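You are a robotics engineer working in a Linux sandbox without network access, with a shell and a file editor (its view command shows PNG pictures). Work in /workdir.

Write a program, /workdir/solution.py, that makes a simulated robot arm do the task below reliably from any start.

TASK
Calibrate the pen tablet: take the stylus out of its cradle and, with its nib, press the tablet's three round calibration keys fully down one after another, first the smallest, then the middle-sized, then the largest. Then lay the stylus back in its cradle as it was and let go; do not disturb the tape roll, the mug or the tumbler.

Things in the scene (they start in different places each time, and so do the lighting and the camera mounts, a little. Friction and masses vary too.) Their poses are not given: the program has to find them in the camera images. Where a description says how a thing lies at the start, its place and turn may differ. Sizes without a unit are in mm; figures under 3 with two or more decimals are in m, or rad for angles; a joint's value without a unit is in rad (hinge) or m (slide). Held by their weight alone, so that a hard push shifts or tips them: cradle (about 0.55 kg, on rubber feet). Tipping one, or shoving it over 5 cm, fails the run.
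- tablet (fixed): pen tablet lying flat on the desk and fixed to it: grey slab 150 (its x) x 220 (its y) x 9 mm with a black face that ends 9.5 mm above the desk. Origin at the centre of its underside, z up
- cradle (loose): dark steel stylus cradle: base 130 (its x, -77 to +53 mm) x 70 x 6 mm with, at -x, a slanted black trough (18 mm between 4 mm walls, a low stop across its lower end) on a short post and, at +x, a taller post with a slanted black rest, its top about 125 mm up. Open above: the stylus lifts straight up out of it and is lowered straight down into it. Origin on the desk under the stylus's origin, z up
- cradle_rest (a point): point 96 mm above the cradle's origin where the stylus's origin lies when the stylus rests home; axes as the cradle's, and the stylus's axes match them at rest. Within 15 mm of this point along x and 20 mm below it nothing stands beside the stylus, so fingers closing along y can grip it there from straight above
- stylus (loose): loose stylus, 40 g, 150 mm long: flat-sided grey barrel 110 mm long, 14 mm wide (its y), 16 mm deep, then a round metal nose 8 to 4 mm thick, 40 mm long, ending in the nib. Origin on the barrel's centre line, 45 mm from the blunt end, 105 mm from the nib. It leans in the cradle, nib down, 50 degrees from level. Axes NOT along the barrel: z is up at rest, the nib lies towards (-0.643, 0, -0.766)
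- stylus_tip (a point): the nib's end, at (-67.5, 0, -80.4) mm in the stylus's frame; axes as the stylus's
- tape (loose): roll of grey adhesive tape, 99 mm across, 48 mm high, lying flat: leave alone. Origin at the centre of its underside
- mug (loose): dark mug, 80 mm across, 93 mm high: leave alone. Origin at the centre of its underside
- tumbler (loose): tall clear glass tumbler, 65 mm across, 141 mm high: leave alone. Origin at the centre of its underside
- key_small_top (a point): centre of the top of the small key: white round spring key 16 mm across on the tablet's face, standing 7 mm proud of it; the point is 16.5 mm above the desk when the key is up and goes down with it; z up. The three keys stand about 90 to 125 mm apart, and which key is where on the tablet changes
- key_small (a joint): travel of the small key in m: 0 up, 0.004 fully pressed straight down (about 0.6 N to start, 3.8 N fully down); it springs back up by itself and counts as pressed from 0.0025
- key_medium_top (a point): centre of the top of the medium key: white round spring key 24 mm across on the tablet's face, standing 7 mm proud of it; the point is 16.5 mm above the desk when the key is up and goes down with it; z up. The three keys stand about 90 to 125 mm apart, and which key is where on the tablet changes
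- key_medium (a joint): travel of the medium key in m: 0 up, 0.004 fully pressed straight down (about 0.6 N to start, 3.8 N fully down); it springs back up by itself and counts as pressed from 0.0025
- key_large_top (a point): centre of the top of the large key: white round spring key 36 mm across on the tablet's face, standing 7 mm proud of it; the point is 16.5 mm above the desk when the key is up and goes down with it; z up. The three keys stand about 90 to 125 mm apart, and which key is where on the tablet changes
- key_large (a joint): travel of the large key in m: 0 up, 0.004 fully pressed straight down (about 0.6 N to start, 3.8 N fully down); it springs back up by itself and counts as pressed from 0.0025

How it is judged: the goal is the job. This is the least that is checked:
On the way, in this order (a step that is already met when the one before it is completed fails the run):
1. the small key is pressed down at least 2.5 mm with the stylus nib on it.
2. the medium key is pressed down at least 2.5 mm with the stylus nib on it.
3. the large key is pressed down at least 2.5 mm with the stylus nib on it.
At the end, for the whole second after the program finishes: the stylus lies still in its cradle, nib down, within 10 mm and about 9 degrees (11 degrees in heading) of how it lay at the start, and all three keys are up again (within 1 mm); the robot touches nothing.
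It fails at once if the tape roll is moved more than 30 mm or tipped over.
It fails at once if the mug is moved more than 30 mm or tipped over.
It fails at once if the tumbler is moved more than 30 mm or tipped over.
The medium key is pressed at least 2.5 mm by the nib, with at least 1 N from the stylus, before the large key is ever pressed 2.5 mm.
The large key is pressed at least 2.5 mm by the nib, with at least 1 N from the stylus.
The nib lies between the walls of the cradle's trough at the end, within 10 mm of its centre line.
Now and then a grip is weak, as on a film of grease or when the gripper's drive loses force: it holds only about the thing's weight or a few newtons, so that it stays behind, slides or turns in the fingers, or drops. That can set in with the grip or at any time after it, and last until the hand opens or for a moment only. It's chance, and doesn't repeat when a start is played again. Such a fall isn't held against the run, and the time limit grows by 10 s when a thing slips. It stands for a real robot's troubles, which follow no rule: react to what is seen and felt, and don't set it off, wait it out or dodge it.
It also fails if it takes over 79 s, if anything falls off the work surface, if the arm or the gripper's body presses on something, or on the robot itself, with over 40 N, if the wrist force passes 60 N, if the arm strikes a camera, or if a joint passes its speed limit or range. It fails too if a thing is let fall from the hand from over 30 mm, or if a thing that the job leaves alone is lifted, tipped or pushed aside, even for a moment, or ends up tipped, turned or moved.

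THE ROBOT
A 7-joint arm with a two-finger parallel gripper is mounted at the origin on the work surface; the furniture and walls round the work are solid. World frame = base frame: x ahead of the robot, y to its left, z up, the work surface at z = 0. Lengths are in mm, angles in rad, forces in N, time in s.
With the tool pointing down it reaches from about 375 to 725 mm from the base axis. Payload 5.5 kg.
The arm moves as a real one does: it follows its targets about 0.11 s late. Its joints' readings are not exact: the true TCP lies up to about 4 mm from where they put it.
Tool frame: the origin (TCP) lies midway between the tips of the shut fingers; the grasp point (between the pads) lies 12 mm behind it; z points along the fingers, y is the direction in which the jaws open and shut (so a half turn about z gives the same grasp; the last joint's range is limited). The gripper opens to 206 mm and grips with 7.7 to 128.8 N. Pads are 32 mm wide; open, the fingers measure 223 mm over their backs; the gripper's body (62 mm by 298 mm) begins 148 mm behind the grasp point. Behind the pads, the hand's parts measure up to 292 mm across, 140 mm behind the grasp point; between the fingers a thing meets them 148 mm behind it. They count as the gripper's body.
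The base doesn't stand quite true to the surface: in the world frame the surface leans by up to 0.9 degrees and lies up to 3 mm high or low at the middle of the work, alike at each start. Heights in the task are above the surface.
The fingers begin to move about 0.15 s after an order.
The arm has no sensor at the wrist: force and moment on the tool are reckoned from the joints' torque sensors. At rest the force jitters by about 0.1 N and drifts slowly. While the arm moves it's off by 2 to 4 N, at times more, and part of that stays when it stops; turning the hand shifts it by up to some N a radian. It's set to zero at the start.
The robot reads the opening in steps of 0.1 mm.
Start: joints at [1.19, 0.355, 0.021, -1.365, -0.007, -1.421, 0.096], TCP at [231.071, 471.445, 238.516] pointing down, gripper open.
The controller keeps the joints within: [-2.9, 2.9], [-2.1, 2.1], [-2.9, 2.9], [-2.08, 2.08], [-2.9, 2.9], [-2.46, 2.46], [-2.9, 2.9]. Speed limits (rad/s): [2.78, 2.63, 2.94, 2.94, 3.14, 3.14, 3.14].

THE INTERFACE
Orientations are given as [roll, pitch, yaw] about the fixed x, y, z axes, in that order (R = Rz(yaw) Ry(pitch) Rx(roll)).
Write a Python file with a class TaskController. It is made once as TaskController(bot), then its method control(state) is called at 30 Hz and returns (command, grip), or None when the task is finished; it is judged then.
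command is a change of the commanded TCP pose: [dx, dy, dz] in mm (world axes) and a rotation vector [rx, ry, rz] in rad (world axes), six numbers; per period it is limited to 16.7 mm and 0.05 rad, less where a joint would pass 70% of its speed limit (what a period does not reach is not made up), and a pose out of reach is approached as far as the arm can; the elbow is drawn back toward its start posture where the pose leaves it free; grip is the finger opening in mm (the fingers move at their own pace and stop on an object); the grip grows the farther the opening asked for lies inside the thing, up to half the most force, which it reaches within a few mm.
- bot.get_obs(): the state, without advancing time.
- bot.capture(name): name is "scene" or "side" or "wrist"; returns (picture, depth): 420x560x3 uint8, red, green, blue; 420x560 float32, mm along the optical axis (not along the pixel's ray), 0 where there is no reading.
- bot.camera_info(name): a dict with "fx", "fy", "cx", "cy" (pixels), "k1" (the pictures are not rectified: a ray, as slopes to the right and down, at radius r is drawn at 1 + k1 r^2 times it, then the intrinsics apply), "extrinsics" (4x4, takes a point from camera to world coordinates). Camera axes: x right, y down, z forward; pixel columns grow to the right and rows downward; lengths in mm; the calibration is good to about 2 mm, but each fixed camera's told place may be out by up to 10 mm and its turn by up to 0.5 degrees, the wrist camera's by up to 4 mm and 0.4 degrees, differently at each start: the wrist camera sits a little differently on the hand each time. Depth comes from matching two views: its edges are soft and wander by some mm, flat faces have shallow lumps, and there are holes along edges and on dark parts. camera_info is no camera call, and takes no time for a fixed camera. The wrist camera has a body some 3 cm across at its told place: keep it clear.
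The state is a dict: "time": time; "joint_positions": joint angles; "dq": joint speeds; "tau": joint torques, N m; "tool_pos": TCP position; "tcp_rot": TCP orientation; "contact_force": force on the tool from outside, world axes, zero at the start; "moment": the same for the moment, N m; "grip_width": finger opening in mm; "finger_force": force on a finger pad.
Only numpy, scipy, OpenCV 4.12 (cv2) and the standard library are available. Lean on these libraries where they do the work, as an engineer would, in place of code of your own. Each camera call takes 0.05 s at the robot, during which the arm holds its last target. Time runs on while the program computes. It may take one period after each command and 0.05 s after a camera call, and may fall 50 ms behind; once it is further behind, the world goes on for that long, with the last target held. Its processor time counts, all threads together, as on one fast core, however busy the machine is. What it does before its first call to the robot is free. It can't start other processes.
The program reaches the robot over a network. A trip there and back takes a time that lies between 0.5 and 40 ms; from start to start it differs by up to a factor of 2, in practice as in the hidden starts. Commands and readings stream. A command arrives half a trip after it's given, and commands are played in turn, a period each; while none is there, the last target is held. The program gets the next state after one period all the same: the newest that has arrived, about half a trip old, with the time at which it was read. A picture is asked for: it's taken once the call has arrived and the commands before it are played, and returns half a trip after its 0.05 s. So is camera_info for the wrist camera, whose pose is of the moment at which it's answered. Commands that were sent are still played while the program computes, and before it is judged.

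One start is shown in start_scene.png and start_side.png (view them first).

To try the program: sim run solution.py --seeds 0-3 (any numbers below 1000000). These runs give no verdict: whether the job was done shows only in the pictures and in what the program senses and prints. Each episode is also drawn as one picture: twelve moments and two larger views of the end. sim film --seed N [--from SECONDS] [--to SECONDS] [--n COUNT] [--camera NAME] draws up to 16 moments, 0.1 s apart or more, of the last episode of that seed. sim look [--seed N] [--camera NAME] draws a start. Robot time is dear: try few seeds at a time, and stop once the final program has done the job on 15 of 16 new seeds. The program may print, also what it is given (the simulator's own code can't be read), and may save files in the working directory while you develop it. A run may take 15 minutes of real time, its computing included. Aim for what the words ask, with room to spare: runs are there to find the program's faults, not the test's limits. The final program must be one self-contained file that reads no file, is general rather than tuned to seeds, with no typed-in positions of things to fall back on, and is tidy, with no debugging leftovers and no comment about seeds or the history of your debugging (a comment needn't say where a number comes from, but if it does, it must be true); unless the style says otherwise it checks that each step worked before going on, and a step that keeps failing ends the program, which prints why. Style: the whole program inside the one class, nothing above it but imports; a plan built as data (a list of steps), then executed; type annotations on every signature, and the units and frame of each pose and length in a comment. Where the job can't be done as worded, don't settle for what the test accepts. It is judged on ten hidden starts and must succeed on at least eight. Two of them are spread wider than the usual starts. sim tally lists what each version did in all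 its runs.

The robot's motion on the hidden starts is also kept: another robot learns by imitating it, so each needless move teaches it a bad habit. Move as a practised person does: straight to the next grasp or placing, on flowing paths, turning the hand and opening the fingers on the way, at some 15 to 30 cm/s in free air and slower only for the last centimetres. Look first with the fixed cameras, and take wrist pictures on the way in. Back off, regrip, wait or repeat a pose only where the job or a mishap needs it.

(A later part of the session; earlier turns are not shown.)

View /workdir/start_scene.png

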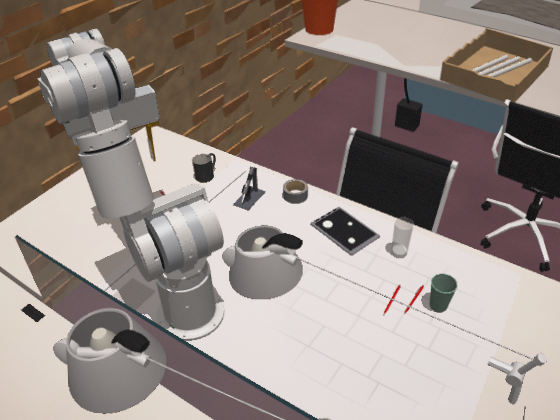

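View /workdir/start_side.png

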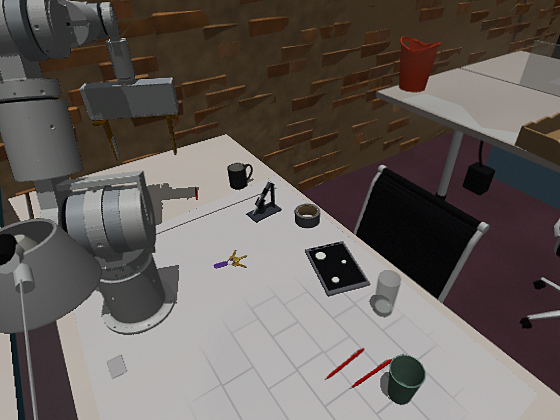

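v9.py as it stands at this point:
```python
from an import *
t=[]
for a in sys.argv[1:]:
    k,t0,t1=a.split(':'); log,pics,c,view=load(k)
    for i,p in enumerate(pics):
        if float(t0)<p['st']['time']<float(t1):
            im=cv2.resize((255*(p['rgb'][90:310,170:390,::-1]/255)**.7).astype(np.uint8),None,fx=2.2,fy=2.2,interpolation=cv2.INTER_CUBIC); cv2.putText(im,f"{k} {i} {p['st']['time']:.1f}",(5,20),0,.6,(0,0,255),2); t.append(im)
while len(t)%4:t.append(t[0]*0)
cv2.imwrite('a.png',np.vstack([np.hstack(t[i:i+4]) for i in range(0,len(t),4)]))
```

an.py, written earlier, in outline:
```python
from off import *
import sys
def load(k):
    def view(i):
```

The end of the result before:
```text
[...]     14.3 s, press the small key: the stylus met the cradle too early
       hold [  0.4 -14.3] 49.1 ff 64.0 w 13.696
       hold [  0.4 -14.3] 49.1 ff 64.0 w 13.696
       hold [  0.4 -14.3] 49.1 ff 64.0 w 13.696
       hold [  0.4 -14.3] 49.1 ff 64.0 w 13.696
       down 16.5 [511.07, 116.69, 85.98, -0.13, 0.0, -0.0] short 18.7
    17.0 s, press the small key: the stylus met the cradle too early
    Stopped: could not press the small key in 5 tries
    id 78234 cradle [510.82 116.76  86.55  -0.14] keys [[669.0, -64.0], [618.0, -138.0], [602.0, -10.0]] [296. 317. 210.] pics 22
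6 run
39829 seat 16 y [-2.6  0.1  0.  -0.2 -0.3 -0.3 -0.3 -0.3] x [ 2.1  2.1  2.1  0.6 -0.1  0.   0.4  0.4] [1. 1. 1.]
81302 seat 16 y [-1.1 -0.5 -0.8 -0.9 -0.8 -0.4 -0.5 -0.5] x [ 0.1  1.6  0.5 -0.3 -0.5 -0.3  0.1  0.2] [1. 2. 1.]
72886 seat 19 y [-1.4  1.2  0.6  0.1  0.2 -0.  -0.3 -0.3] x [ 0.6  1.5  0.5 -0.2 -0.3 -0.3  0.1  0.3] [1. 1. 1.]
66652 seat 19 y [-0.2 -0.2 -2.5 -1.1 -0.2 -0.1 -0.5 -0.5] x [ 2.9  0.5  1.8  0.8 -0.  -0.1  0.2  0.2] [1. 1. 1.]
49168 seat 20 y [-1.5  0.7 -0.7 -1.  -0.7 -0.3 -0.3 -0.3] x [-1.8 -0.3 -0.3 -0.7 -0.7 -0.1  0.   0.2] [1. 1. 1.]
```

```bash
cd /workdir; python3 v9.py 78234:3:6.3; cp a.png b.png; cat > v13.py <<'E'
from an import *
log,pics,c,view=load('78234')
cv=np.full((1100,1936,3),(120,90,60),np.uint8)
for j,i in enumerate((4,5,8)):
    v=view(i); P=c._apply(np.linalg.inv(v.pose@np.linalg.inv(c.mount)),v.points); m=abs(P[...,1])<1.5
    for a,col in zip(P[m],v.rgb[m]):
        if abs(a[0]+15)<65: cv2.circle(cv,(int(380+640*j+a[0]*5),int(400+a[2]*5)),2,tuple(int(min(255,x*1.6)) for x in col[::-1]),-1)
    cv2.polylines(cv,[np.int32(c._apply(c.hold,[[45,0,8],[-65,0,8],[-65,0,-8],[45,0,-8]])[:,::2]*5+[380+640*j,400])],True,(0,0,255))
cv2.imwrite('a.png',np.vstack([cv2.imread('b.png')[:484],cv]))
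for st,S,g in log:
    if 3.8<st['time']<4.9: print(round(st['time'],2),st['tool_pos'],st['contact_force'],round(st['grip_width'],1),round(st['finger_force']))
E
python3 v13.py
```

View /workdir/a.png

```text
3.83 [505.58 114.77  84.44] [-0.87 -1.17  2.1 ] 32.3 0
3.87 [505.47 114.75  84.39] [-0.82 -1.19  2.04] 24.3 0
3.9 [505.38 114.7   84.46] [-0.53 -1.88  1.35] 16.0 3
3.93 [505.36 114.49  84.67] [-1.07 -1.92  1.03] 13.7 64
4.08 [505.53 114.71  85.81] [-1.43 -2.65  0.59] 13.7 64
4.12 [505.61 114.73  86.  ] [-1.5  -2.45  0.47] 13.7 64
4.15 [505.72 114.69  86.17] [-1.35 -2.32  0.42] 13.7 64
4.18 [505.87 114.64  86.35] [-1.47 -2.07  0.14] 13.7 64
4.22 [506.1  114.65  86.6 ] [-1.85 -2.53 -0.21] 13.7 64
4.25 [506.47 114.7   87.01] [-2.08 -2.71 -0.91] 13.7 64
4.28 [506.94 114.82  87.62] [-1.92 -3.2  -1.  ] 13.7 64
4.32 [506.94 114.87  88.53] [ 0.01 -2.26 -1.02] 13.7 64
4.35 [505.86 114.77  89.85] [-0.75 -1.15 -1.53] 13.7 64
4.38 [504.33 114.59  91.83] [-1.04 -1.22 -1.71] 13.7 64
4.42 [503.16 114.41  94.6 ] [-1.72 -1.91 -1.95] 13.7 64
4.45 [502.71 114.32  98.17] [-1.49 -1.97 -1.6 ] 13.7 64
4.48 [502.97 114.36 102.42] [-1.29 -1.37 -1.17] 13.7 64
4.52 [503.73 114.51 107.2 ] [-1.79 -1.57 -1.22] 13.7 64
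4.55 [504.75 114.74 112.3 ] [-1.03 -1.49 -0.88] 13.7 64
4.58 [505.8  115.   117.46] [-0.55 -1.61 -1.12] 13.7 64
4.62 [506.72 115.24 122.49] [-0.55 -1.78  0.11] 13.7 64
4.65 [507.4  115.45 127.23] [ 0.33 -1.46  0.03] 13.7 64
4.68 [507.78 115.57 131.59] [ 0.17 -1.52  0.07] 13.7 64
4.72 [507.94 115.6  135.47] [ 0.48 -1.03  0.  ] 13.7 64
4.75 [508.03 115.53 138.8 ] [ 0.57 -0.78 -0.11] 13.7 64
4.78 [508.22 115.3  141.55] [ 0.08 -0.32 -0.  ] 13.7 64
```

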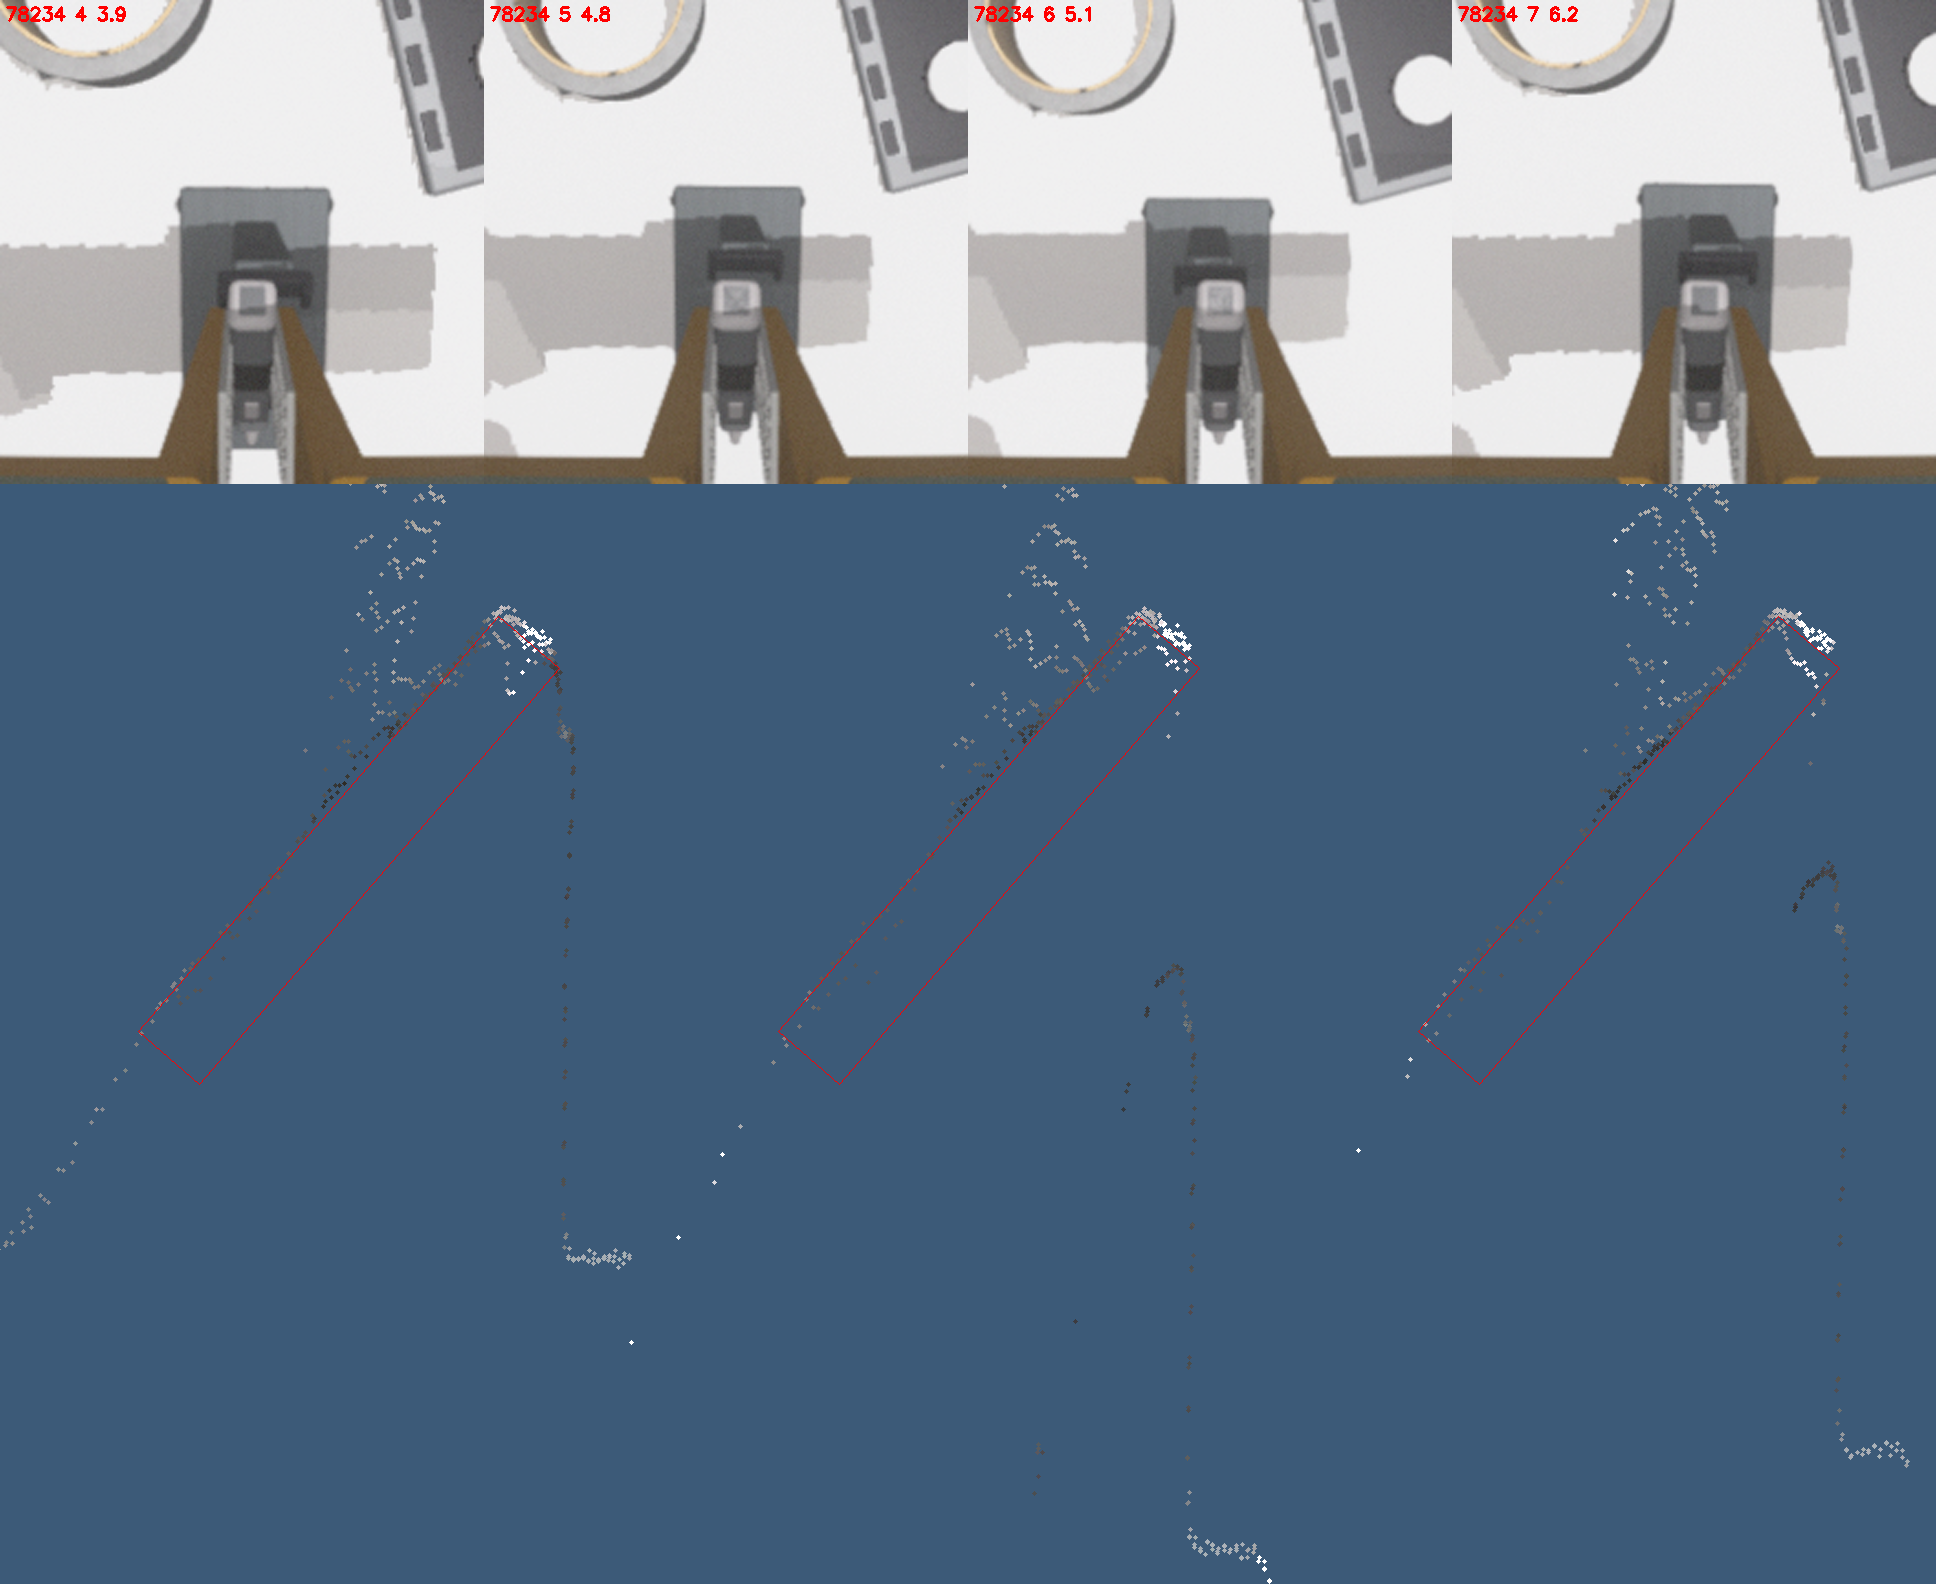

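```bash
cd /workdir; cat > v14.py <<'E'
from an import *
import glob
t=[]
for f in sorted(glob.glob('d/r*.pkl')):
    log,pics,c,view=load(f[3:-4]); out=[]; row=[]
    for i in (2,3,4,len(pics)-1):
        pics[i]['fix']=np.zeros(3); v=view(i)
        if i>2:
            M=v.pose@np.linalg.inv(M0); c.state=dict(c.state,tool_pos=M[:3,3],tcp_rot=__import__('scipy').spatial.transform.Rotation.from_matrix(M[:3,:3]).as_euler('xyz'))
        else: M0=np.linalg.inv(c._tool())@v.pose
        c.mount=M0
        c._calibrate(v); out.append(c.mount_fix[:2])
        if i in(2,3):
          for sd in(-1,1):
            v2=v._replace(pose=v.pose@c._pose(c.mount_fix)); p=c._project(v2,c._apply(c._tool(),[14.8,sd*(c.state['grip_width']/2+5),-1])); a=cv2.resize(cv2.getRectSubPix(v.rgb,(31,31),p)[...,::-1],None,fx=5,fy=5); cv2.circle(a,(77,77),2,(0,0,255),-1); row.append(a)
    print(f,*out); t.append(np.hstack(row)); cv2.putText(t[-1],f[3:-4],(0,15),0,.5,(255,0,0))
while len(t)%3:t.append(t[0]*0)
cv2.imwrite('a.png',np.vstack([np.hstack(t[i:i+3]) for i in range(0,len(t),3)]))
E
python3 v14.py
```

View /workdir/a.png

```text
d/r39829.pkl [ 4.03 -0.79] [ 4.75 -1.02] [ 4.35 -0.64] [ 4.43 -1.45]
d/r49168.pkl [ 0.68 -0.78] [ 0.84 -0.65] [ 1.31 -0.31] [ 0.68 -0.66]
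d/r57782.pkl [ 1.96 -0.87] [ 2.17 -0.4 ] [1.52 0.11] [ 2.4  -0.66]
d/r59127.pkl [ 3.89 -0.79] [ 4.39 -1.17] [ 4.15 -0.65] [ 4.2  -0.72]
d/r59240.pkl [1.36 2.08] [1.39 2.6 ] [1.09 2.93] [1.68 2.58]
d/r61679.pkl [ 0.15 -2.02] [ 0.16 -1.32] [ 0.08 -1.13] [ 0.44 -2.3 ]
d/r62328.pkl [1.29 0.06] [ 1.66 -0.26] [1.23 0.97] [ 1.66 -0.26]
d/r63501.pkl [ 0.88 -1.98] [ 1.13 -1.68] [ 0.35 -0.72] [ 0.67 -1.46]
d/r65041.pkl [ 0.5  -0.42] [ 0.14 -0.69] [-0.2   0.48] [-0.   -0.69]
d/r66652.pkl [-1.11 -1.64] [-0.33 -1.91] [-0.8  -1.45] [-0.45 -2.26]
d/r69611.pkl [0.15 3.73] [0.17 3.41] [0.08 4.61] [0.26 3.43]
d/r72886.pkl [2.09 0.87] [2.1  1.32] [1.81 1.8 ] [1.89 1.  ]
d/r78234.pkl [0. 0.] [5.26 0.17] [5.17 0.19] [5.27 0.18]
d/r80260.pkl [ 2.35 -0.33] [ 2.31 -0.21] [2.09 0.57] [2.13 0.03]
d/r81302.pkl [-0.85  0.88] [-1.23  0.47] [-1.53  1.  ] [-1.26  0.2 ]
d/r81999.pkl [-1.02  1.26] [-0.45  1.42] [-0.4   0.89] [-0.56  0.99]
```

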